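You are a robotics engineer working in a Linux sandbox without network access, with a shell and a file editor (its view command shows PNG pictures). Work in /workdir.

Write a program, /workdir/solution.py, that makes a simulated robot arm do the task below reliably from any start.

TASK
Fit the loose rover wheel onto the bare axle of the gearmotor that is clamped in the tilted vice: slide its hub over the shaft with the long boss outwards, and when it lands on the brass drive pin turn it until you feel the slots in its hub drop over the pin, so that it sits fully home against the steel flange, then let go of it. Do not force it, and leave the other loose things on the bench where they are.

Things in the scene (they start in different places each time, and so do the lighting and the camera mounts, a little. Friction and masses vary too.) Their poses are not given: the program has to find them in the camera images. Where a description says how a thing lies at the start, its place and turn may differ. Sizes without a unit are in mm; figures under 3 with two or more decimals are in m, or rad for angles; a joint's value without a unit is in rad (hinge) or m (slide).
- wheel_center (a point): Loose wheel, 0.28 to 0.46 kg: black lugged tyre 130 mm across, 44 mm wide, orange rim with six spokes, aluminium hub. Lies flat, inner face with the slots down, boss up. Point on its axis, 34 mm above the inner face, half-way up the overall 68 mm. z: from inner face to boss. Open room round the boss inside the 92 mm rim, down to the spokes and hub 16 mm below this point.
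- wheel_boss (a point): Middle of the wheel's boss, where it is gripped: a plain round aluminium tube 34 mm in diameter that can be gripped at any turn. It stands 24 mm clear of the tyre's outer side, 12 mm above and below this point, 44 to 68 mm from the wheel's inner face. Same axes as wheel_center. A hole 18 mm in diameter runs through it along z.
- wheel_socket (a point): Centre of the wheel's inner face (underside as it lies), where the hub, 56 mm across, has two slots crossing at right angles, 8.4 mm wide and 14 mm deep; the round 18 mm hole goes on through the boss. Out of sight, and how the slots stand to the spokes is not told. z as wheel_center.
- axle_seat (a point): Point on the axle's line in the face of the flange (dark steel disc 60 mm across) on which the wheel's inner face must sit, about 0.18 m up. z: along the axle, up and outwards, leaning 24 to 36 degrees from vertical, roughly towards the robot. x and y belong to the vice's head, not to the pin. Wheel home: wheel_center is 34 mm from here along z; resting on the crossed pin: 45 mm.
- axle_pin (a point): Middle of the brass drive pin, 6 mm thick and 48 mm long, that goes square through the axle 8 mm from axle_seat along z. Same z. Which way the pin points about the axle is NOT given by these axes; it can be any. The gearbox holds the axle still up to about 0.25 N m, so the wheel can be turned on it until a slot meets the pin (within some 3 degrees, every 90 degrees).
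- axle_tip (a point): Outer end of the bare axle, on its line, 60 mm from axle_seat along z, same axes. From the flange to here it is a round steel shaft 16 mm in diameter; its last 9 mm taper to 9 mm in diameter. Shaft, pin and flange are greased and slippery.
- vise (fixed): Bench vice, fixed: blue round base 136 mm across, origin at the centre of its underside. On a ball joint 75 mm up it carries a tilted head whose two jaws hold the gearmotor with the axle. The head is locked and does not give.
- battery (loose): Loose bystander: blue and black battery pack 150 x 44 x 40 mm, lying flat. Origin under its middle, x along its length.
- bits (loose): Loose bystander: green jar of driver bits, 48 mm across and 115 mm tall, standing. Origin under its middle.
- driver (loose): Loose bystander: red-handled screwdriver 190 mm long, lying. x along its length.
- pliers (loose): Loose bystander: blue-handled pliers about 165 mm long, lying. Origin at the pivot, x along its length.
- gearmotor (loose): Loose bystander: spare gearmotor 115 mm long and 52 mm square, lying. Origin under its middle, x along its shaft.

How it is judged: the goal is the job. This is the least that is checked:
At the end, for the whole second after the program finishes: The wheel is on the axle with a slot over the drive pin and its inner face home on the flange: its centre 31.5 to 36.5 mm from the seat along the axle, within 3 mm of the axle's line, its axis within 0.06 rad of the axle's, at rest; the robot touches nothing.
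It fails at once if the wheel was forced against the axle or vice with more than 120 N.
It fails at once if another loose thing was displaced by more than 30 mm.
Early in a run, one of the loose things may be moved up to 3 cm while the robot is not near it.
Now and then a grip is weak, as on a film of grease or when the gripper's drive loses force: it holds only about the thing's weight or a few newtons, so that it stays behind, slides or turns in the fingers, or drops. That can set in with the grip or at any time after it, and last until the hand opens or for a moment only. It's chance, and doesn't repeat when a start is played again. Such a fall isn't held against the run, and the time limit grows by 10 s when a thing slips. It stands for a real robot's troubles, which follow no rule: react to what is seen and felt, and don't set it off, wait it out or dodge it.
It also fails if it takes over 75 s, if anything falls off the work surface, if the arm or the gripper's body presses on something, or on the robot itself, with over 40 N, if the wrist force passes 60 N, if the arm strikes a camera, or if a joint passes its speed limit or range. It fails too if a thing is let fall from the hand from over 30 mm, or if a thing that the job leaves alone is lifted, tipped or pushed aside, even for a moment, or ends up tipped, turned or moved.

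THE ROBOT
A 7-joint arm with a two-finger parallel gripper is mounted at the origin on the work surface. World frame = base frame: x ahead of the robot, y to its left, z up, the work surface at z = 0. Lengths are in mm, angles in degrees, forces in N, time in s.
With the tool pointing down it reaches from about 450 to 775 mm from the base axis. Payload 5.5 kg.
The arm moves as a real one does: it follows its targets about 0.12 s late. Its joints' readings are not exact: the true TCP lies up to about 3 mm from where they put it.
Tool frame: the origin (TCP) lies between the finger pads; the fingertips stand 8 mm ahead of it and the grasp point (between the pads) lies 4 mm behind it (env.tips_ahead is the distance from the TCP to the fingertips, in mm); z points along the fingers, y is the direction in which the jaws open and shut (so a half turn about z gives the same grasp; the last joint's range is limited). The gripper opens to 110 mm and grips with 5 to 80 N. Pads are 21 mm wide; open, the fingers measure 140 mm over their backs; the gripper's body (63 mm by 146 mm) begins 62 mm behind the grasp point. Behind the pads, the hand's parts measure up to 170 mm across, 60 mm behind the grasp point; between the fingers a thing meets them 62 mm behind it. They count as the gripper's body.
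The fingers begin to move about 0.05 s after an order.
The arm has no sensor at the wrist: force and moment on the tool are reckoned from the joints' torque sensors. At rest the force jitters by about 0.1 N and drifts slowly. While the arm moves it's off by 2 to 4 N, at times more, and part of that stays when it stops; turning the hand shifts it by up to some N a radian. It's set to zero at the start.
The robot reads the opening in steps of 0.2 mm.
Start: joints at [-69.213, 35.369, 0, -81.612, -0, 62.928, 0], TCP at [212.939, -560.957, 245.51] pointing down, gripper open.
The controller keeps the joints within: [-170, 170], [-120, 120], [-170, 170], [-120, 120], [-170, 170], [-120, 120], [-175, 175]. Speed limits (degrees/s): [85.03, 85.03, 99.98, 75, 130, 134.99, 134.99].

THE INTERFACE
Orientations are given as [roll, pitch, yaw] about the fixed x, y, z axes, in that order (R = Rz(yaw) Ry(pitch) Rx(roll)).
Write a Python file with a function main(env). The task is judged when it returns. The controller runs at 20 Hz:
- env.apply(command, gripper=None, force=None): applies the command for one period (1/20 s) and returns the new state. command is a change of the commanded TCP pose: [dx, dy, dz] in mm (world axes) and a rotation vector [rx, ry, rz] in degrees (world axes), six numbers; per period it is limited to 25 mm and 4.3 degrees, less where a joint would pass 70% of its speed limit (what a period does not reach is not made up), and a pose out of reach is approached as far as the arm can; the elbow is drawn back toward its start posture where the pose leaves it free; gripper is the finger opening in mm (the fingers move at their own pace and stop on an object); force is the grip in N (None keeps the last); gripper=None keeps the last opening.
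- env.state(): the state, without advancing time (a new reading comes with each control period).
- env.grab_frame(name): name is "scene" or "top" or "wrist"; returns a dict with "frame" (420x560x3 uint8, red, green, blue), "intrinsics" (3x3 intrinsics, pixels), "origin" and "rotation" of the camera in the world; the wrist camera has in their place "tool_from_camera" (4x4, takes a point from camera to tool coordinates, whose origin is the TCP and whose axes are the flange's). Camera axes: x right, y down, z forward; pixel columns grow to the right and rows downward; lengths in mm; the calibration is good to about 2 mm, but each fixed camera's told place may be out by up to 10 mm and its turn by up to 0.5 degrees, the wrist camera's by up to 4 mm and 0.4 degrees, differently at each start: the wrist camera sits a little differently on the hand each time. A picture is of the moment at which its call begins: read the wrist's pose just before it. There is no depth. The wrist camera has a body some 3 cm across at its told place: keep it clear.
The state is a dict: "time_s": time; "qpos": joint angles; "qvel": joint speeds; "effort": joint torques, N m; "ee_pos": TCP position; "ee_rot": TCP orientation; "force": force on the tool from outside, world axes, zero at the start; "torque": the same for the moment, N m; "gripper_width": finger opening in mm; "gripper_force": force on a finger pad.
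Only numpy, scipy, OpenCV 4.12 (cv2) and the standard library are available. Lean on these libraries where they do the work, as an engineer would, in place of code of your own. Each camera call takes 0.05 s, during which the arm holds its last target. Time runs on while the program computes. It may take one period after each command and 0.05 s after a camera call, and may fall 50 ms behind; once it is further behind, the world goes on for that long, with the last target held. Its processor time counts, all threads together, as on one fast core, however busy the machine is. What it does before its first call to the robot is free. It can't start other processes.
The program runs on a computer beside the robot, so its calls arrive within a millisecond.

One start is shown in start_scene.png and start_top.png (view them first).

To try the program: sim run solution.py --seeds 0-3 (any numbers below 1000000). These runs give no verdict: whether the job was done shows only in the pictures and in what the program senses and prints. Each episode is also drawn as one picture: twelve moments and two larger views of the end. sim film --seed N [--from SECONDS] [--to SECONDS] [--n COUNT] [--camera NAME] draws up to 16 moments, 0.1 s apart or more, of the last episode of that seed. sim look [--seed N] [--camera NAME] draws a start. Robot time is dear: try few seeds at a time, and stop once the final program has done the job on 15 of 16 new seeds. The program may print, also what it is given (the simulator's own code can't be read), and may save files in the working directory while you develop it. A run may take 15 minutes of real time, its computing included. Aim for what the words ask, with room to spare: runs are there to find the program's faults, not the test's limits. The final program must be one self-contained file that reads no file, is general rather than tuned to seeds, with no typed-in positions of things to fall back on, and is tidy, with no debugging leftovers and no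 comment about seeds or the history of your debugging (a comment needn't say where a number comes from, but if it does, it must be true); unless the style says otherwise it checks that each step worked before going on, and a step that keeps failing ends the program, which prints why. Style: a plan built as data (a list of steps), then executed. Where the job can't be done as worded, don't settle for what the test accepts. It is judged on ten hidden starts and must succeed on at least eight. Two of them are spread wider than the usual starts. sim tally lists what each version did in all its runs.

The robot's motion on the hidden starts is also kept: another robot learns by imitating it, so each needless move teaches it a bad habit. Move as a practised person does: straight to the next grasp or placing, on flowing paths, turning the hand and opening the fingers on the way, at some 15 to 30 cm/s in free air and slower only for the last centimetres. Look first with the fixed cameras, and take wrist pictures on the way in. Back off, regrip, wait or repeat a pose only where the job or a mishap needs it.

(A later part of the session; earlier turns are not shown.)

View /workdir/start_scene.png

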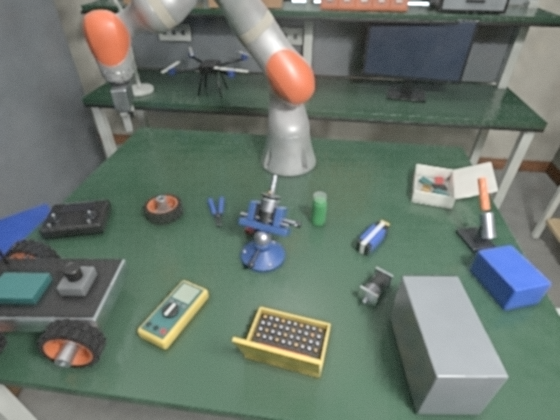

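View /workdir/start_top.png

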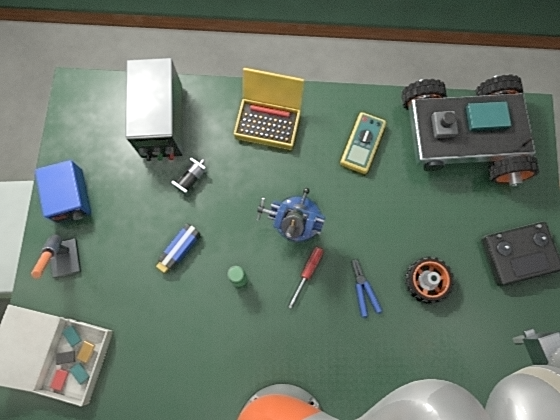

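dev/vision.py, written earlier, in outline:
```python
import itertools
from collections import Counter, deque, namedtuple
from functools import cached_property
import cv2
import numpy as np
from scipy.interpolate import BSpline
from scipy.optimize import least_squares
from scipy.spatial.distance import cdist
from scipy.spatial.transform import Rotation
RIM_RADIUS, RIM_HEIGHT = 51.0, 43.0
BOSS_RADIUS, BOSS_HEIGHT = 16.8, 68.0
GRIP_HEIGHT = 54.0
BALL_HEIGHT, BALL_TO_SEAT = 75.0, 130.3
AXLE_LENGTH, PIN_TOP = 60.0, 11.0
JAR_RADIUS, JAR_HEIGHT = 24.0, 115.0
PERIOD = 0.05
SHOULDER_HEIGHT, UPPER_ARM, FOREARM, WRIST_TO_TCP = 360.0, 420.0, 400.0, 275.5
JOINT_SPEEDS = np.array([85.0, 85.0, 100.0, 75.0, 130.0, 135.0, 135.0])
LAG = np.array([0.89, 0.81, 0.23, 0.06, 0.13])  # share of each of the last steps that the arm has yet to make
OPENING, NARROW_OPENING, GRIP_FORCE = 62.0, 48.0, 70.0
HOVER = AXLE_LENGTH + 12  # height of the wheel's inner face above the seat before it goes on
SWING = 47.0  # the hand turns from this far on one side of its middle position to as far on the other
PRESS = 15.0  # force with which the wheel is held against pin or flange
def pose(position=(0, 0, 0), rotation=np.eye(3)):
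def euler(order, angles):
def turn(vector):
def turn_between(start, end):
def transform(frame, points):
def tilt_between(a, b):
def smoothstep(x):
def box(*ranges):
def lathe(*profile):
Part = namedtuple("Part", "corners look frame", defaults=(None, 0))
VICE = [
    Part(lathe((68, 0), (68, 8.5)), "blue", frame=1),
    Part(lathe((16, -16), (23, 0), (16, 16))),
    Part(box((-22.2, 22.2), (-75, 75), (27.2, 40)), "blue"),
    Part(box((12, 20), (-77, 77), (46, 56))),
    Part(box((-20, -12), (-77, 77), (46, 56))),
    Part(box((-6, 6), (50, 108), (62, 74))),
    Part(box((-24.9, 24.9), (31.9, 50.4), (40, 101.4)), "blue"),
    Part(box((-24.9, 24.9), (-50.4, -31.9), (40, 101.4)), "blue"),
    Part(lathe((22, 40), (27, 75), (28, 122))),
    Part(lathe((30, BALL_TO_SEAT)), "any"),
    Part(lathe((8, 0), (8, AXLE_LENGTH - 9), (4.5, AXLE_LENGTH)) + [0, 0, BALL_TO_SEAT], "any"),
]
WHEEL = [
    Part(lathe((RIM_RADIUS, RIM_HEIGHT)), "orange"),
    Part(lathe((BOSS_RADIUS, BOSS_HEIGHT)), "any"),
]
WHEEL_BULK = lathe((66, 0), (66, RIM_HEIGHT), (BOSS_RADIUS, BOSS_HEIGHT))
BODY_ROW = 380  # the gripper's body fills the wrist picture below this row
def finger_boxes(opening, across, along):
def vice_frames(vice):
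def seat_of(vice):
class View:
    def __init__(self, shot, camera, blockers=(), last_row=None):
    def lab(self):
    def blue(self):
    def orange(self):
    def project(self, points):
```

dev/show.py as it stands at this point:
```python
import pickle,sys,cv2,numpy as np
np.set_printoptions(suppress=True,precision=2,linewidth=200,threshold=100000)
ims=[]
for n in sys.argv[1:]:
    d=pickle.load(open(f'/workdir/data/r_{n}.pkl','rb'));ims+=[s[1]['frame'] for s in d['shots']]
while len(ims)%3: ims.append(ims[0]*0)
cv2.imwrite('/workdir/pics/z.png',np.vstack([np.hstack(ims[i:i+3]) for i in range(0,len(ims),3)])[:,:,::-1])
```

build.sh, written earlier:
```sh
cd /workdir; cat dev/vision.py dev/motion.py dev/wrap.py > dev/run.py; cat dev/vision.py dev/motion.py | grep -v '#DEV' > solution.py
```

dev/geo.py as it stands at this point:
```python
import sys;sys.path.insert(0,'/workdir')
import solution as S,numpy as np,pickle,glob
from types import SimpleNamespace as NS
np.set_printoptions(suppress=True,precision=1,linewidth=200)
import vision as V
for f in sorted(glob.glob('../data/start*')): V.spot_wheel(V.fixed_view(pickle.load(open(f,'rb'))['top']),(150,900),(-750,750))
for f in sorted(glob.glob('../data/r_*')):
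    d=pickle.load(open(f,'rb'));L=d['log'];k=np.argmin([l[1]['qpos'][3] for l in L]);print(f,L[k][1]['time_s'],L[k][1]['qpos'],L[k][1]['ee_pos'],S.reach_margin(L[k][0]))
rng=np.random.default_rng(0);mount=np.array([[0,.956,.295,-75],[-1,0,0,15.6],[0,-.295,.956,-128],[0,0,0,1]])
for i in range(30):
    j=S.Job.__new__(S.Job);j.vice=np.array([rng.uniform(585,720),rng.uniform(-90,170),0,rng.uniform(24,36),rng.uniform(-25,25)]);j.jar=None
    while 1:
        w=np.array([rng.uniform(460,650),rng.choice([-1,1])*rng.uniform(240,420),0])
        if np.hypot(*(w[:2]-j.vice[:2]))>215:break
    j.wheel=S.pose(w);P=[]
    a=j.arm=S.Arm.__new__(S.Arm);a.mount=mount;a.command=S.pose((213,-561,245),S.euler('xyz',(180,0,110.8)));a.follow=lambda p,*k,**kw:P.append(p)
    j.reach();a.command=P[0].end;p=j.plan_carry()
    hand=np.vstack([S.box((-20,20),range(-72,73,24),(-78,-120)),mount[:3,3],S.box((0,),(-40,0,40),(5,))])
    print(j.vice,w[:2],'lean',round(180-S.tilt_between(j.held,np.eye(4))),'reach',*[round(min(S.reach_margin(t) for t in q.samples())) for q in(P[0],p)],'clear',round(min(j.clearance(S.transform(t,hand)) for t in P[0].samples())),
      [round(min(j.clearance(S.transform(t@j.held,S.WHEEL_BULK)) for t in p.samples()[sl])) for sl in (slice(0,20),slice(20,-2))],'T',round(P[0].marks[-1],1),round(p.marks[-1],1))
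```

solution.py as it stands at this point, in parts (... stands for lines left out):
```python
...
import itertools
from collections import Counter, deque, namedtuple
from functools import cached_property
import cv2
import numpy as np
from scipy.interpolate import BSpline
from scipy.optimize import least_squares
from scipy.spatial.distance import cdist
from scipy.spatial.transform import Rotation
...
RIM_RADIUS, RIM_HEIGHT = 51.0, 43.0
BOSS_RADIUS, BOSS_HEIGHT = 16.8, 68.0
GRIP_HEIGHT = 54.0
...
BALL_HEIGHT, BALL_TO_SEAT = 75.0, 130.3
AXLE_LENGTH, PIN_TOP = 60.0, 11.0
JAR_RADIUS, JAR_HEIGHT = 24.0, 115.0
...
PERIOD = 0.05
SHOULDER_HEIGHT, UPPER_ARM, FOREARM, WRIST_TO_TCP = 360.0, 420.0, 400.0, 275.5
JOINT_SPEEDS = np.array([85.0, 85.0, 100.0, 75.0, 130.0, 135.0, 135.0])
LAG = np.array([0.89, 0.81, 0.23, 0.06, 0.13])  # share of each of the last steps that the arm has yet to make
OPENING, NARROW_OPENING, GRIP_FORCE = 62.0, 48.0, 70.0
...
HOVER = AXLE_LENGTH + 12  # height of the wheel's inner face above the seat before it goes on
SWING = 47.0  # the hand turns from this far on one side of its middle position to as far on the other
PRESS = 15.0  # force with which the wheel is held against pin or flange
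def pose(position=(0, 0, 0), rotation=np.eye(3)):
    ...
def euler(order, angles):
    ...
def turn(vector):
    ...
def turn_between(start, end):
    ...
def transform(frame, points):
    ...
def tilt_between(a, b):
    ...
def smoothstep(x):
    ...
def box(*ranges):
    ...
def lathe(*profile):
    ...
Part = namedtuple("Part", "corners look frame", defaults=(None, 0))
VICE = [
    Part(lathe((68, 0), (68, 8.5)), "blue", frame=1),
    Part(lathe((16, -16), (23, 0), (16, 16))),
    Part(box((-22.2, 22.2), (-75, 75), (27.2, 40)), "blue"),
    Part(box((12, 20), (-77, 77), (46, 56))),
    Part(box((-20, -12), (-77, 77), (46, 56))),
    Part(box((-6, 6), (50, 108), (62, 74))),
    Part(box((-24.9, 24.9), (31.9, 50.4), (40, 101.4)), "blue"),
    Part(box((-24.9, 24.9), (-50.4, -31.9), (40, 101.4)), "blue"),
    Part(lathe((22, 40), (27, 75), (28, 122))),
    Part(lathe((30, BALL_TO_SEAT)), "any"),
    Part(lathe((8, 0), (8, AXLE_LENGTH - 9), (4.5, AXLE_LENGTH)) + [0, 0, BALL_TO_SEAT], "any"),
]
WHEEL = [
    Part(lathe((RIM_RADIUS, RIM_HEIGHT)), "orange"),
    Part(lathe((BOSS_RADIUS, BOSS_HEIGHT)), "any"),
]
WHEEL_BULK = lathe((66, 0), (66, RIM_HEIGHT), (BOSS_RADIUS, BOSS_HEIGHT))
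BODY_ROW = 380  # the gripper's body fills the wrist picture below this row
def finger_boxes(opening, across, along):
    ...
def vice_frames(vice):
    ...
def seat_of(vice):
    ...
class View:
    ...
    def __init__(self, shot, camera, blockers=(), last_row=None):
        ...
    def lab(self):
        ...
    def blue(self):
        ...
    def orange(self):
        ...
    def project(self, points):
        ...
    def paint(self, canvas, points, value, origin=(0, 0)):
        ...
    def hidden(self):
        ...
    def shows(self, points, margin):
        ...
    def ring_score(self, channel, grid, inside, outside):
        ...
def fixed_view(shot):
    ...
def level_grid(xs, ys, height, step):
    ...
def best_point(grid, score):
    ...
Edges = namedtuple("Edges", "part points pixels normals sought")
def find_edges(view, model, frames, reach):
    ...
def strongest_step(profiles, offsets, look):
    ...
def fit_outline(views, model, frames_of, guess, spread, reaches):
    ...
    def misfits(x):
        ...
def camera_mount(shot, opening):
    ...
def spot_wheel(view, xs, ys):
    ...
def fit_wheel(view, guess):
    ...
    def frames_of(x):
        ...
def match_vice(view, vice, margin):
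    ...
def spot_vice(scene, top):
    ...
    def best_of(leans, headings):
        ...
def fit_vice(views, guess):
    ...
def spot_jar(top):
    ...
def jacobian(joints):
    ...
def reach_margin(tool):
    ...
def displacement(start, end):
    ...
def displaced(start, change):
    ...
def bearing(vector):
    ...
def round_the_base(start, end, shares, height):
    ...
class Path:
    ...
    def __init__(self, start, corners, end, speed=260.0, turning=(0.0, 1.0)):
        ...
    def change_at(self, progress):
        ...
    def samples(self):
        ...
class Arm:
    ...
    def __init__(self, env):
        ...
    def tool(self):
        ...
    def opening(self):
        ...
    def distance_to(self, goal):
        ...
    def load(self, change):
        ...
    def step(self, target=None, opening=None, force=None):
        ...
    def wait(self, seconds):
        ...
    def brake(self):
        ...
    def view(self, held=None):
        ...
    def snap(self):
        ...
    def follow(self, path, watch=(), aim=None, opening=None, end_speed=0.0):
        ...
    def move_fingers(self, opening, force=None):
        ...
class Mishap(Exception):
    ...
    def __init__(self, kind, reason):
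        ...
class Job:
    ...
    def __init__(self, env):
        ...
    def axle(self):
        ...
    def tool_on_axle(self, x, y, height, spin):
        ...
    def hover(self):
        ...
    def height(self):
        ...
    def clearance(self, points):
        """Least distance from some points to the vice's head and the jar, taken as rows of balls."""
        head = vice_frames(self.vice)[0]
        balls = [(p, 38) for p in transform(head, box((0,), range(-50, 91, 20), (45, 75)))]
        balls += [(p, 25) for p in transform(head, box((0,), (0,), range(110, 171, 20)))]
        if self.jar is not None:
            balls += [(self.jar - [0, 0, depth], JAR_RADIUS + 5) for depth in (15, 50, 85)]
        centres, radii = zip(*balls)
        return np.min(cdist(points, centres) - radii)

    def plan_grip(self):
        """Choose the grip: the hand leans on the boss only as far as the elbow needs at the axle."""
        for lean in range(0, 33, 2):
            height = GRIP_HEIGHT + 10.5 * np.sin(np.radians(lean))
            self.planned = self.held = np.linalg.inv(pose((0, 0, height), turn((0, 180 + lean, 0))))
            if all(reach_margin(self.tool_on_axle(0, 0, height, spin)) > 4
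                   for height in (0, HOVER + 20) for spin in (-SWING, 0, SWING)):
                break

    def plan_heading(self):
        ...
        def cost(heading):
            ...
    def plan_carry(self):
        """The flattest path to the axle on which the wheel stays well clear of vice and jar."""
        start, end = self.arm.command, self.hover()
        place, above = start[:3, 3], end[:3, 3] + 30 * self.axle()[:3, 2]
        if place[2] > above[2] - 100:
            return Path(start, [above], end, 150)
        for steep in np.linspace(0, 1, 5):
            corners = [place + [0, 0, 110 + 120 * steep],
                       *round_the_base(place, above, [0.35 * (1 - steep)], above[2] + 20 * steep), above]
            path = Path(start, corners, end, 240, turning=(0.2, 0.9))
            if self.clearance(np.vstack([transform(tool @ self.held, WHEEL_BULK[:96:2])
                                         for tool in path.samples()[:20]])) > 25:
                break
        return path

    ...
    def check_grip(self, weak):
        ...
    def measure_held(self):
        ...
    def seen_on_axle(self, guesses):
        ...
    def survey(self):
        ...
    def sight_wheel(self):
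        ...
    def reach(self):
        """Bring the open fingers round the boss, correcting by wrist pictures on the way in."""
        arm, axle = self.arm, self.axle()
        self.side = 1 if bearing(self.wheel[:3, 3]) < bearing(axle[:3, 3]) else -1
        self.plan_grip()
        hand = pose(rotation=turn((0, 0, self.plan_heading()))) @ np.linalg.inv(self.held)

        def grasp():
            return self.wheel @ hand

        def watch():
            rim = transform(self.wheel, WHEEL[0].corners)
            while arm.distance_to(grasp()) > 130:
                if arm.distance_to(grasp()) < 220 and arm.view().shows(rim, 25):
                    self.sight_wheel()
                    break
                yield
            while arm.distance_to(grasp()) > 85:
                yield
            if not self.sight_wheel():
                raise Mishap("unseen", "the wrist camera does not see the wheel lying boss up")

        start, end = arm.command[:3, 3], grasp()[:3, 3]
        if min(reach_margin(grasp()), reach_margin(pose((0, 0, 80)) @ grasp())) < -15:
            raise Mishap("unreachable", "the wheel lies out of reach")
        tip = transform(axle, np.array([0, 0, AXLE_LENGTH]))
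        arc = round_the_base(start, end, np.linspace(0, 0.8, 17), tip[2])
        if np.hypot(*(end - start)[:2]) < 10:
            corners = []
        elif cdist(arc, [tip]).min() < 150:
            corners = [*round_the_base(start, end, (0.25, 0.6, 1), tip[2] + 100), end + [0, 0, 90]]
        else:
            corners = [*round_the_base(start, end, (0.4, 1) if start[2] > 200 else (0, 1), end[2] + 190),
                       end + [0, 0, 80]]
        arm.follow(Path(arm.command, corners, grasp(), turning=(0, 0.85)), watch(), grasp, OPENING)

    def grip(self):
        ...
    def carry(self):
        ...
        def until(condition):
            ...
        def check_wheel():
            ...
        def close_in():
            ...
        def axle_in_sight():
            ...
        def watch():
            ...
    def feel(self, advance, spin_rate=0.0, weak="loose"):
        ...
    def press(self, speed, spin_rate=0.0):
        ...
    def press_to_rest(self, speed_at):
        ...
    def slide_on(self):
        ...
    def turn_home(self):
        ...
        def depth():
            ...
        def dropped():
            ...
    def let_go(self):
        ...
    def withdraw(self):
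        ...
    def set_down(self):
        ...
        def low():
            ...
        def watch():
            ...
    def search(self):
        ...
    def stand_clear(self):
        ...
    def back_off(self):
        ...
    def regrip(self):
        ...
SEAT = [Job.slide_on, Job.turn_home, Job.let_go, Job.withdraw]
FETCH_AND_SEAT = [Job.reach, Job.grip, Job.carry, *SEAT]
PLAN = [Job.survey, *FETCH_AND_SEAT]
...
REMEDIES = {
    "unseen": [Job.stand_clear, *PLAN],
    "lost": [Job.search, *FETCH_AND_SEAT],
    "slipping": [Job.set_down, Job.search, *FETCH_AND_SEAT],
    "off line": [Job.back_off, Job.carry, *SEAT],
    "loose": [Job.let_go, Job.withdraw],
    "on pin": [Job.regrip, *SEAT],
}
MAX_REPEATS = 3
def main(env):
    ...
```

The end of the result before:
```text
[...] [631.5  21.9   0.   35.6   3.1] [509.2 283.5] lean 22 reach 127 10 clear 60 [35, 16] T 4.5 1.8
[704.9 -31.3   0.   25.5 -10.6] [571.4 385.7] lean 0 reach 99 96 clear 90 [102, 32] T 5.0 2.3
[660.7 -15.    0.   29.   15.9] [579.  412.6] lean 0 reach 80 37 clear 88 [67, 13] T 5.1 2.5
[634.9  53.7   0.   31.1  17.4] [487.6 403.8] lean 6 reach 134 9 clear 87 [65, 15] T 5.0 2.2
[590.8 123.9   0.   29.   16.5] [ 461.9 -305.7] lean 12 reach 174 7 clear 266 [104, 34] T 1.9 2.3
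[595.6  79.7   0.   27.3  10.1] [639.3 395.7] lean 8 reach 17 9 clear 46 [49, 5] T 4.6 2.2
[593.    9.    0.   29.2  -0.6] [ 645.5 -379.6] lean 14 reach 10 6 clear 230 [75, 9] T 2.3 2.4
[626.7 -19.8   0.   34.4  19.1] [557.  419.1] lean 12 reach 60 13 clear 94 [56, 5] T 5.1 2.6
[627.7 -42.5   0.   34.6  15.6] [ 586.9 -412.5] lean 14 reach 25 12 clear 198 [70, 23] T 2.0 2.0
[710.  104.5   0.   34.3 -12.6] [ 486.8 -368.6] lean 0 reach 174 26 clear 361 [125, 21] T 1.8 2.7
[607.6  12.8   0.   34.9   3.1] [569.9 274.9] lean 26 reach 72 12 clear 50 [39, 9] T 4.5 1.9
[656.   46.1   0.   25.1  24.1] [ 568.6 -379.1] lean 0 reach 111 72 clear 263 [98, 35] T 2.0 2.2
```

```bash
cd /workdir; python3 - <<'E'
s=open('dev/motion.py').read()
s=s.replace("for height in (0, HOVER + 20) for spin","for height in (0, HOVER / 2, HOVER + 20) for spin")
s=s.replace("[(p, 25) for p in transform(head, box((0,), (0,), range(110, 171, 20)))]","[(p, 32) for p in transform(head, box((0,), (0,), (100, 120)))]\n        balls += [(p, 10) for p in transform(head, box((0,), (0,), (155, 168, 181)))]")
i=s.index("        for steep in");j=s.index('        print("  steep"')
s=s[:i]+'''        underside = lathe((66, 0), (40, 0), (66, RIM_HEIGHT))[::2]
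        for steep in np.linspace(0, 1, 5):
            cruise = above[2] + 10 + 70 * steep
            corners = [place + [0, 0, 120 + 130 * steep],
                       *round_the_base(place, above, [0.35 * (1 - steep), 0.75], cruise), above]
            path = Path(start, corners, end, 240, turning=(0.2, 0.9))
            sweep = [transform(tool @ self.held, underside) for tool in path.samples()
                     if np.linalg.norm(tool[:3, 3] - end[:3, 3]) > 45]
            if self.clearance(np.vstack(sweep)) > 25:
                break
'''+s[j:]
s=s.replace('''        arc = round_the_base(start, end, np.linspace(0, 0.8, 17), tip[2])
''','''        low, high = sorted((bearing(start), bearing(end)))
''').replace("elif cdist(arc, [tip]).min() < 150:","elif low - 8 < bearing(tip) < high + 8:")
s=s.replace("Path(arm.command, corners, grasp(), turning=(0, 0.85))","Path(arm.command, corners, grasp(), 280, turning=(0, 0.85))")
open('dev/motion.py','w').write(s)
s=open('dev/geo.py').read()
s=s[:s.index("import vision")]+s[s.index("rng="):]
open('dev/geo.py','w').write(s)
E
sh dev/build.sh; cd dev; python3 geo.py; cd ..;  sim run dev/run.py --seeds 5-7 | grep -v "wheel fit";sim run dev/run.py --seeds 1
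```

```text
[671.  -19.9   0.   24.5 -24.2] [614.5 349.2] lean 0 reach 82 88 clear 91 [69, 49] T 4.6 2.2
[683.5  51.3   0.   35.2  15.8] [460.5 394.3] lean 6 reach 162 13 clear 94 [71, 32] T 4.6 2.3
[589.5  99.7   0.   26.1  18.2] [ 562.9 -316.1] lean 4 reach 135 6 clear 244 [76, 41] T 2.0 2.4
[588.8 -57.7   0.   32.    7.4] [ 576.9 -309.1] lean 20 reach 65 7 clear 87 [33, 28] T 2.0 1.9
[719.6 165.    0.   32.2   7.5] [ 597.1 -334.6] lean 0 reach 110 61 clear 345 [106, 38] T 2.0 2.7
[626.9  36.3   0.   34.7  21.7] [528.  297.9] lean 14 reach 135 16 clear 76 [53, 30] T 4.2 2.2
[665.2  -2.1   0.   28.7  19.5] [503.2 352.2] lean 0 reach 168 48 clear 95 [71, 30] T 4.5 2.4
[596.3 126.5   0.   33.4 -13. ] [ 626.5 -300.5] lean 10 reach 71 15 clear 273 [115, 30] T 2.2 3.0
[605.3  27.1   0.   33.6 -13.5] [ 469.9 -312.8] lean 20 reach 168 20 clear 183 [58, 27] T 1.8 2.3
[611.8 -66.4   0.   31.  -10.1] [587.7 409.6] lean 14 reach 27 9 clear 117 [88, 32] T 4.7 2.6
[634.3 -62.6   0.   31.5  21.4] [ 543.7 -411.8] lean 0 reach 112 21 clear 185 [62, 48] T 1.8 2.0
[652.5  20.6   0.   31.4  24.8] [ 640.3 -376.4] lean 0 reach 52 23 clear 223 [69, 42] T 2.1 2.2
[652.2  47.6   0.   33.4  -4.3] [ 599.6 -368. ] lean 10 reach 59 12 clear 252 [92, 33] T 2.0 2.6
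[710.8 -60.1   0.   32.7  21.4] [643.9 395.5] lean 0 reach 37 39 clear 93 [93, 25] T 4.8 2.9
[717.5 158.9   0.   25.8  23.6] [ 629.1 -388. ] lean 0 reach 55 55 clear 382 [121, 47] T 2.1 2.8
[649.8 -29.6   0.   33.6  21.2] [ 510.6 -319.7] lean 0 reach 174 7 clear 151 [59, 54] T 1.8 1.8
[710.7 -79.5   0.   32.8   5.7] [465.4 369.5] lean 0 reach 172 36 clear 109 [108, 38] T 4.5 2.7
[587.2 107.1   0.   30.2  21.5] [ 472.6 -252. ] lean 14 reach 163 5 clear 192 [68, 50] T 1.9 2.1
[631.5  21.9   0.   35.6   3.1] [509.2 283.5] lean 22 reach 127 10 clear 60 [38, 33] T 4.1 1.9
[704.9 -31.3   0.   25.5 -10.6] [571.4 385.7] lean 0 reach 99 96 clear 94 [86, 46] T 4.7 2.4
[660.7 -15.    0.   29.   15.9] [579.  412.6] lean 0 reach 80 37 clear 95 [103, 33] T 4.8 2.8
[634.9  53.7   0.   31.1  17.4] [487.6 403.8] lean 6 reach 134 10 clear 93 [64, 28] T 4.6 2.4
[590.8 123.9   0.   29.   16.5] [ 461.9 -305.7] lean 12 reach 174 10 clear 266 [86, 46] T 1.8 2.4
[595.6  79.7   0.   27.3  10.1] [639.3 395.7] lean 8 reach 15 9 clear 136 [71, 32] T 4.8 2.5
[593.    9.    0.   29.2  -0.6] [ 645.5 -379.6] lean 14 reach 10 6 clear 230 [88, 32] T 2.1 2.7
[626.7 -19.8   0.   34.4  19.1] [557.  419.1] lean 12 reach 60 17 clear 102 [107, 31] T 4.7 3.0
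[627.7 -42.5   0.   34.6  15.6] [ 586.9 -412.5] lean 14 reach 25 11 clear 198 [59, 36] T 1.9 2.2
[710.  104.5   0.   34.3 -12.6] [ 486.8 -368.6] lean 0 reach 174 42 clear 361 [112, 30] T 1.7 2.8
[607.6  12.8   0.   34.9   3.1] [569.9 274.9] lean 26 reach 72 11 clear 50 [48, 33] T 4.2 2.1
[656.   46.1   0.   25.1  24.1] [ 568.6 -379.1] lean 0 reach 111 72 clear 263 [85, 50] T 1.9 2.4
seed 5: ran (13.42 s, 0.12 s of it while the program computed)
  peaks (forces smoothed over 0.04 s; joint_speed as a share of its limit): {'wrist_N': 15.65, 'joint_speed': 0.43}
  printed:
    survey 0.12
      ring [ 550. -392.   43.] 0.86194605
      jar [421. 130. 115.] 7.5967317
      survey [633.2 -66.5   0.   24.  -10. ] [ 550. -392.]
    reach 0.28
      lean 0
      heading 15 12 2
      ring [ 558. -396.   43.] 0.9686021
      ring [ 557.73137729 -395.74336582   43.        ] 0.8962951
    grip 2.58
    carry 2.83
      steep 0.0
      held 3.075 [ 0.9 -0.1  0.1] 0.4
      held 4.675 [ 0.7 -0.1 -0.2] 1.3
      vice fit [642.0, -63.8, 1.9, 25.7, -10.1] {'any': 126, 'blue': 112} [0.83 0.58]
      held 4.825 [ 0.7 -0.1 -0.2] 1.4
      vice fit [641.8, -63.5, 1.9, 25.7, -9.8] {'any': 246, 'blue': 223} [0.86 0.56]
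      held 5.325 [ 0.6 -0.1 -0.3] 1.5
    slide_on 5.83
      held 8.575 [ 0.7 -0.1 -0.4] 1.9
    turn_home 8.62
    let_go 11.12
      on axle [-4.1 -0.1 -0.4  1.1]
    withdraw 11.47
    The wheel is home on the axle.
    /workdir/data/r_641_-63.pkl
    qmax [ 69.2  60.3  16.  113.2  13.   65.8  53.6]
seed 6: ran (15.22 s, 0.22 s of it while the program computed)
  peaks (forces smoothed over 0.04 s; joint_speed as a share of its limit): {'wrist_N': 17.3, 'joint_speed': 0.52}
  printed:
    survey 0.14
      ring [524. 260.  43.] 0.85807484
      jar [466. 121. 115.] 8.867512
      survey [608.2  51.1   0.   36.   -6. ] [524. 260.]
    reach 0.37
      lean 26
      heading 46 -14 61
      ring [554. 262.  43.] 0.6441184
    grip 4.92
    carry 5.17
      steep 1.0
      held 5.4167 [ 1.3 -0.3  0.9] 0.3
      held 6.4667 [ 1.2 -0.3  0.8] 0.3
      vice fit [611.8, 51.7, -1.5, 35.5, -6.5] {'any': 89, 'blue': 44} [0.87 0.38]
      held 7.2167 [ 1.2 -0.4  0.9] 0.3
      vice fit [612.6, 54.5, 0.0, 35.3, -6.0] {'any': 179, 'blue': 70} [0.8  0.27]
      held 8.1667 [ 1.1 -0.4  0.6] 0.4
    slide_on 8.67
      held 11.3167 [ 1.2 -0.4  0.6] 0.7
    turn_home 11.37
    let_go 12.92
      on axle [0.4 1.3 0.6 0.6]
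    withdraw 13.27
    The wheel is home on the axle.
    /workdir/data/r_611_51.pkl
    qmax [ 69.2  67.7  16.3 115.3  21.6  98.   32.1]
seed 7: ran (14.63 s, 0.13 s of it while the program computed)
  peaks (forces smoothed over 0.04 s; joint_speed as a share of its limit): {'wrist_N': 16.33, 'joint_speed': 0.33}
  printed:
    survey 0.12
      ring [470. 404.  43.] 0.849175
      jar [412.  91. 115.] 5.213988
      survey [679.7 156.5   0.   27.  -14. ] [470. 404.]
    reach 0.28
      lean 0
      heading 1 0 1
      ring [460. 400.  43.] 0.9209319
      ring [459.02297609 400.00596538  43.        ] 0.92230886
    grip 5.38
    carry 5.63
      steep 0.0
      held 5.8833 [ 0.1 -0.2  0.4] 1.5
      held 7.1333 [ 0.1 -0.1  0.3] 1.9
      vice fit [686.8, 155.1, 0.0, 28.2, -12.7] {'any': 95, 'blue': 86} [0.86 0.65]
      held 7.2833 [ 0.1 -0.1  0.4] 2.0
      vice fit [686.8, 155.2, -0.8, 28.1, -12.3] {'any': 210, 'blue': 150} [0.91 0.57]
      held 7.7333 [ 0.1 -0.1  0.4] 2.0
    slide_on 8.23
      held 11.2333 [ 0.2 -0.   0.3] 2.5
    turn_home 11.28
    let_go 12.33
      on axle [-2.5  2.   1.3  2.3]
    withdraw 12.68
    The wheel is home on the axle.
    /workdir/data/r_686_155.pkl
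    qmax [ 69.2  52.4  17.9 102.3  24.4  72.3  74.3]
seed 5 drawn, picture: /workdir/pics/film_21_5.png
seed 6 drawn, picture: /workdir/pics/film_21_6.png
seed 7 drawn, picture: /workdir/pics/film_21_7.png
3 run
seed 1: ran (12.96 s, 0.11 s of it while the program computed)
  peaks (forces smoothed over 0.04 s; joint_speed as a share of its limit): {'wrist_N': 13.73, 'joint_speed': 0.47}
  printed:
    survey 0.11
      ring [ 614. -320.   43.] 0.85886294
      jar [445. 157. 115.] 9.139021
      survey [662.3  26.9   0.   27.   20. ] [ 614. -320.]
    reach 0.21
      lean 0
      heading 12 15 2
      ring [ 624. -338.   43.] 0.8729253
      wheel fit [ 0.3  0.3 -2.1  0.3 -0.5] {'any': 52, 'orange': 148} [0.98 1.  ]
      ring [ 624.34340396 -337.83388206   43.        ] 0.8506439
      wheel fit [-1.3 -0.3 -1.2  0.1 -0.3] {'any': 59, 'orange': 150} [0.98 1.  ]
    grip 2.86
    carry 3.11
      steep 0.0
      wheel fit [-0.8 -0.2  0.6 -0.3  1.4] {'any': 65, 'orange': 90} [1.   0.95]
      held 3.3583 [ 0.5 -0.1 -0.6] 1.4
      wheel fit [0.1 0.  0.2 0.1 0.2] {'any': 66, 'orange': 91} [1.   0.95]
      held 4.8583 [ 0.4 -0.1 -0.7] 1.6
      vice fit [667.5, 19.8, -0.0, 28.3, 20.5] {'any': 120, 'blue': 113} [0.88 0.53]
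      wheel fit [ 0.  -0.   0.  -0.1  0. ] {'any': 66, 'orange': 87} [1.   0.92]
      held 5.0583 [ 0.4 -0.1 -0.8] 1.6
      vice fit [667.4, 19.9, -0.0, 28.3, 20.7] {'any': 232, 'blue': 181} [0.9  0.51]
      wheel fit [-0.  -0.   0.1 -0.   0.1] {'any': 66, 'orange': 85} [1.   0.89]
      held 5.5083 [ 0.3 -0.1 -0.8] 1.8
    slide_on 6.01
      wheel fit [-0.2  0.   0.1  0.   0.5] {'any': 65, 'orange': 87} [1.   0.92]
      held 8.5083 [ 0.4 -0.1 -0.9] 2.3
    turn_home 8.56
    let_go 10.66
      wheel fit [-1.8 -1.6  1.4 -0.4  1.9] {'any': 99, 'orange': 82} [0.99 1.  ]
      on axle [-3.3 -1.9  1.4  1.9]
    withdraw 11.01
    The wheel is home on the axle.
    /workdir/data/r_667_19.pkl
    qmax [ 69.2  63.5  25.4 110.5  26.2  66.8  69.3]
seed 1 drawn, picture: /workdir/pics/film_22_1.png
1 run
```

View /workdir/pics/film_21_6.png

```bash
cd /workdir/dev; python3 show.py 611_51; python3 - <<'E'
import pickle,cv2,numpy as np
np.set_printoptions(suppress=True,precision=2,linewidth=200,threshold=100000)
for n in ('611_51','667_19'):
    d=pickle.load(open(f'/workdir/data/r_{n}.pkl','rb'));print(np.array(d['feel'])[16::2])
E
```

View /workdir/pics/z.png

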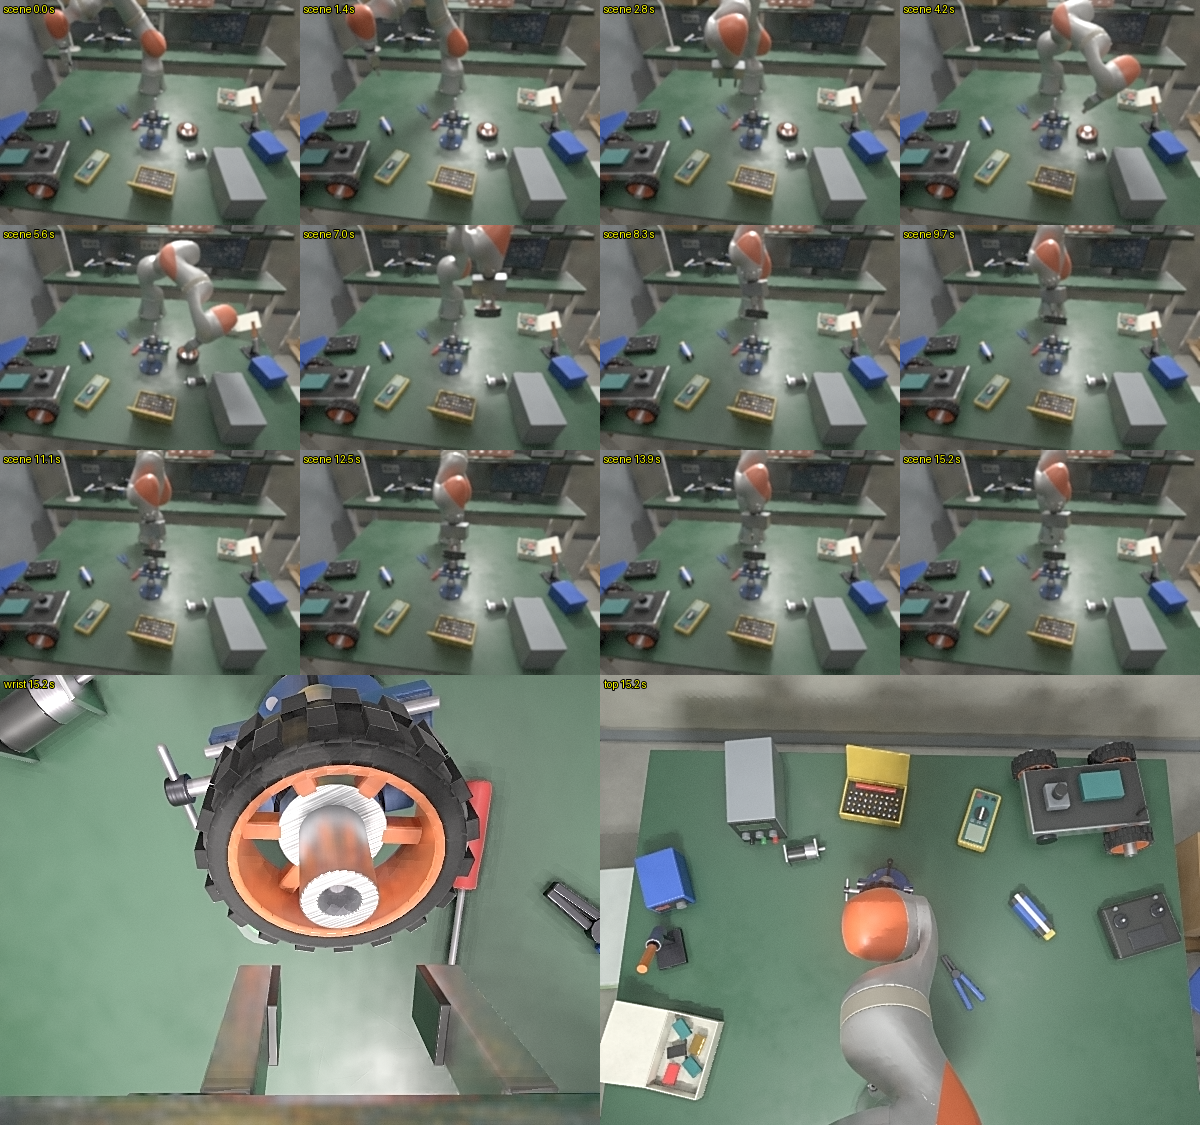

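```text
[[  9.32   0.     0.    58.95 -47.    60.24  -0.6   -2.12  -0.72   0.36  70.    32.91]
 [  9.42   0.     0.    57.75 -47.    59.04  -0.43  -2.68  -1.43   0.28  69.99  32.91]
 [  9.52   0.     0.    56.55 -47.    57.84  -0.44  -2.86  -0.93   0.27  70.    32.91]
 [  9.62   0.     0.    55.34 -47.    56.64   0.4   -2.24  -0.79   0.27  70.    32.91]
 [  9.72   0.     0.    53.56 -47.    55.36  -0.09  -1.74  -0.91   0.36  70.    32.91]
 [  9.82   0.     0.    50.66 -47.    53.53  -0.68  -1.16  -0.31   0.46  70.    32.91]
 [  9.92   0.     0.    46.34 -47.    50.61  -0.17   0.42   0.21   0.54  69.99  32.91]
 [ 10.02   0.     0.    41.84 -47.    46.58   1.84   1.55   0.26   0.51  69.99  32.91]
 [ 10.12   0.01   0.01  37.34 -47.    42.15   1.92   1.2    1.72   0.41  69.99  32.91]
 [ 10.22   0.01   0.01  32.84 -47.    37.68   4.44   1.51   4.98  -0.04  69.99  32.91]
 [ 10.32   0.12   0.06  28.34 -47.    33.23   4.66   3.37   2.98  -0.07  70.    32.91]
 [ 10.42   0.23   0.15  23.84 -47.    28.73   3.82   2.63   3.47  -0.07  70.    32.91]
 [ 10.52   0.33   0.22  19.34 -47.    24.23   4.49   3.18   2.62   0.01  70.    32.91]
 [ 10.62   0.44   0.29  16.12 -47.    19.89   3.87   2.95   2.41   0.1   69.99  32.91]
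 [ 10.72   0.5    0.34  14.28 -47.    16.63   2.59   2.01   2.99   0.15  69.99  32.91]
 [ 10.82   0.51   0.35  13.33 -47.    14.66   2.5    2.02   2.14   0.21  69.99  32.91]
 [ 10.92   0.51   0.35  12.53 -47.    13.52   1.75   1.43   2.09   0.22  69.99  32.91]
 [ 11.02   0.51   0.35  11.73 -47.    12.65   1.01   1.62   2.19   0.29  69.99  32.91]
 [ 11.12   0.51   0.35  10.93 -47.    11.84   1.71   1.17   1.9    0.19  69.99  32.91]
 [ 11.22   0.51   0.35  11.03 -47.    11.21   1.95   0.5   15.8    0.17  70.    32.91]
 [ 11.32   0.51   0.35  11.04 -47.    11.23   1.65   0.54  12.53   0.19  70.    32.91]
 [ 11.47   0.51   0.35  10.98 -43.5   11.29   2.65   1.26  12.52   0.09  70.    32.91]
 [ 11.57   0.51   0.35  10.87 -40.    11.19   1.53  -0.44   9.79   0.24  70.    32.91]
 [ 11.67   0.51   0.35  10.6  -36.5   11.01   2.34  -1.53   6.86   0.13  70.    32.91]
 [ 11.77   0.51   0.35   9.79 -33.    10.64   1.65   1.25   2.41   0.29  69.99  32.91]
 [ 11.87   0.51   0.35   8.69 -29.86   9.84  -0.96  -0.59   0.13   0.42  69.99  32.91]
 [ 11.97   0.51   0.35   7.49 -28.29   8.77  -1.12   0.6    0.8    0.57  69.99  32.91]
 [ 12.07   0.51   0.35   6.29 -27.79   7.61  -1.08   2.3    1.99   0.22  69.99  32.91]
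 [ 12.17   0.51   0.35   5.17 -27.79   6.44  -1.31   2.93   1.6    0.08  69.99  32.91]
 [ 12.27   0.51   0.36   4.02 -27.79   5.32  -1.04   2.62   2.08   0.02  69.99  32.91]
 [ 12.37   0.51   0.36   2.97 -27.79   4.2   -0.38   1.8    2.95  -0.13  69.99  32.91]
 [ 12.47   0.51   0.36   2.19 -27.79   3.17   0.19   2.61   3.29  -0.13  69.99  32.91]
 [ 12.57   0.51   0.36   1.49 -27.79   2.35   0.79   2.34   2.82  -0.23  69.99  32.91]
 [ 12.67   0.51   0.36   0.79 -27.79   1.63  -0.08   1.99   2.13  -0.17  69.99  32.91]
 [ 12.77   0.51   0.36   0.09 -27.79   0.93   0.21   2.     1.64  -0.21  69.99  32.91]
 [ 12.87   0.51   0.36   0.41 -27.79   0.48  -1.22   1.53  21.88   0.08  70.    32.91]]
[[ 6.66  0.    0.   58.95 47.   60.22  1.15  0.53  0.27 -0.71 70.   32.91]
 [ 6.76  0.    0.   57.75 47.   59.03  1.08 -0.09  0.72 -0.64 70.   32.91]
 [ 6.86  0.    0.   56.55 47.   57.82  1.51  0.88  0.05 -0.69 70.   32.91]
 [ 6.96  0.    0.   55.34 47.   56.62  2.1   0.78  0.15 -0.65 70.   32.91]
 [ 7.06  0.    0.   53.56 47.   55.35  2.36 -0.32  0.05 -0.59 70.   32.91]
 [ 7.16  0.    0.   50.66 47.   53.52  1.09 -1.51  1.26 -0.64 70.   32.91]
 [ 7.26  0.01 -0.02 46.34 47.   50.65  1.27 -3.59  1.69 -0.64 70.   32.91]
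 [ 7.36  0.03 -0.07 41.84 47.   46.61  1.55 -4.74  2.59 -0.61 70.   32.91]
 [ 7.46  0.06 -0.17 37.34 47.   42.19  0.39 -3.96  1.77 -0.72 70.   32.91]
 [ 7.56  0.07 -0.23 32.84 47.   37.7  -0.62 -6.    2.42 -0.66 70.   32.91]
 [ 7.66  0.05 -0.41 28.34 47.   33.17 -0.12 -7.24  1.88 -0.59 70.   32.91]
 [ 7.76  0.05 -0.63 23.84 47.   28.67  1.22 -5.66  2.63 -0.6  70.   32.91]
 [ 7.86  0.08 -0.78 19.34 47.   24.16  0.28 -5.39  1.82 -0.61 70.   32.91]
 [ 7.96  0.08 -0.92 16.12 47.   19.82  1.05 -5.51  1.3  -0.52 70.   32.91]
 [ 8.06  0.11 -1.04 14.28 47.   16.57  0.5  -3.58  1.7  -0.61 70.   32.91]
 [ 8.16  0.11 -1.08 13.26 47.   14.57  1.21 -2.42  1.23 -0.64 70.   32.91]
 [ 8.26  0.11 -1.08 12.46 47.   13.39  0.26 -2.59  1.64 -0.66 70.   32.91]
 [ 8.36  0.11 -1.08 12.33 47.   12.53  0.57 -2.85  6.14 -0.61 70.   32.91]
 [ 8.46  0.11 -1.08 12.04 47.   12.17 -0.41 -1.29 14.82 -0.69 70.   32.91]
 [ 8.61  0.11 -1.08 12.09 45.25 12.28 -0.35 -1.15 13.25 -0.68 70.   32.91]
 [ 8.71  0.11 -1.08 12.02 41.75 12.27  1.03 -3.3  12.1  -0.59 70.   32.91]
 [ 8.81  0.12 -1.1  11.91 38.25 12.23  1.43 -3.16 13.26 -0.63 70.   32.91]
 [ 8.91  0.14 -1.14 11.88 34.75 12.17  1.07 -4.92 14.95 -0.56 70.   32.91]
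 [ 9.01  0.15 -1.24 11.87 31.25 12.14  1.61 -4.77 13.36 -0.54 70.01 32.91]
 [ 9.11  0.2  -1.35 11.84 27.75 12.12  0.99 -6.14 15.56 -0.45 70.01 32.91]
 [ 9.21  0.25 -1.54 11.86 24.25 12.09  1.45 -4.53 15.99 -0.53 70.01 32.91]
 [ 9.31  0.26 -1.61 11.87 20.75 12.08  0.03 -3.03 13.9  -0.63 70.01 32.91]
 [ 9.41  0.27 -1.65 11.84 17.25 12.05  0.22 -3.87 11.81 -0.52 70.   32.91]
 [ 9.51  0.27 -1.68 11.58 13.75 11.88  1.13 -1.26  3.36 -0.55 70.   32.91]
 [ 9.61  0.27 -1.68 10.69 10.25 11.45  1.01 -0.65  3.14 -0.58 70.   32.91]
 [ 9.71  0.27 -1.68  9.67  7.46 10.65  1.03 -1.07  1.01 -0.58 70.   32.91]
 [ 9.81  0.27 -1.68  8.51  6.12  9.63 -0.67 -2.43  2.36 -0.45 70.   32.91]
 [ 9.91  0.27 -1.68  7.36  5.62  8.52 -1.23 -2.35  1.52 -0.43 70.   32.91]
 [10.01  0.27 -1.69  6.13  5.62  7.35 -0.52 -2.65  0.78 -0.39 70.   32.91]
 [10.11  0.27 -1.69  4.87  5.62  6.13  0.09 -2.49  1.64 -0.37 70.   32.91]
 [10.21  0.27 -1.7   3.69  5.62  4.89  1.04 -3.18  0.8  -0.38 70.   32.91]
 [10.31  0.27 -1.71  2.7   5.62  3.71  0.62 -2.83  0.67 -0.41 70.   32.91]
 [10.41  0.27 -1.71  1.97  5.62  2.73  0.93 -2.99  1.36 -0.38 70.   32.91]
 [10.51  0.28 -1.71  1.27  5.62  1.95  1.52 -1.91  2.05 -0.48 70.   32.91]
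 [10.61  0.28 -1.71  1.38  5.62  1.46  1.96 -0.06 17.76 -0.44 70.01 32.91]]
```

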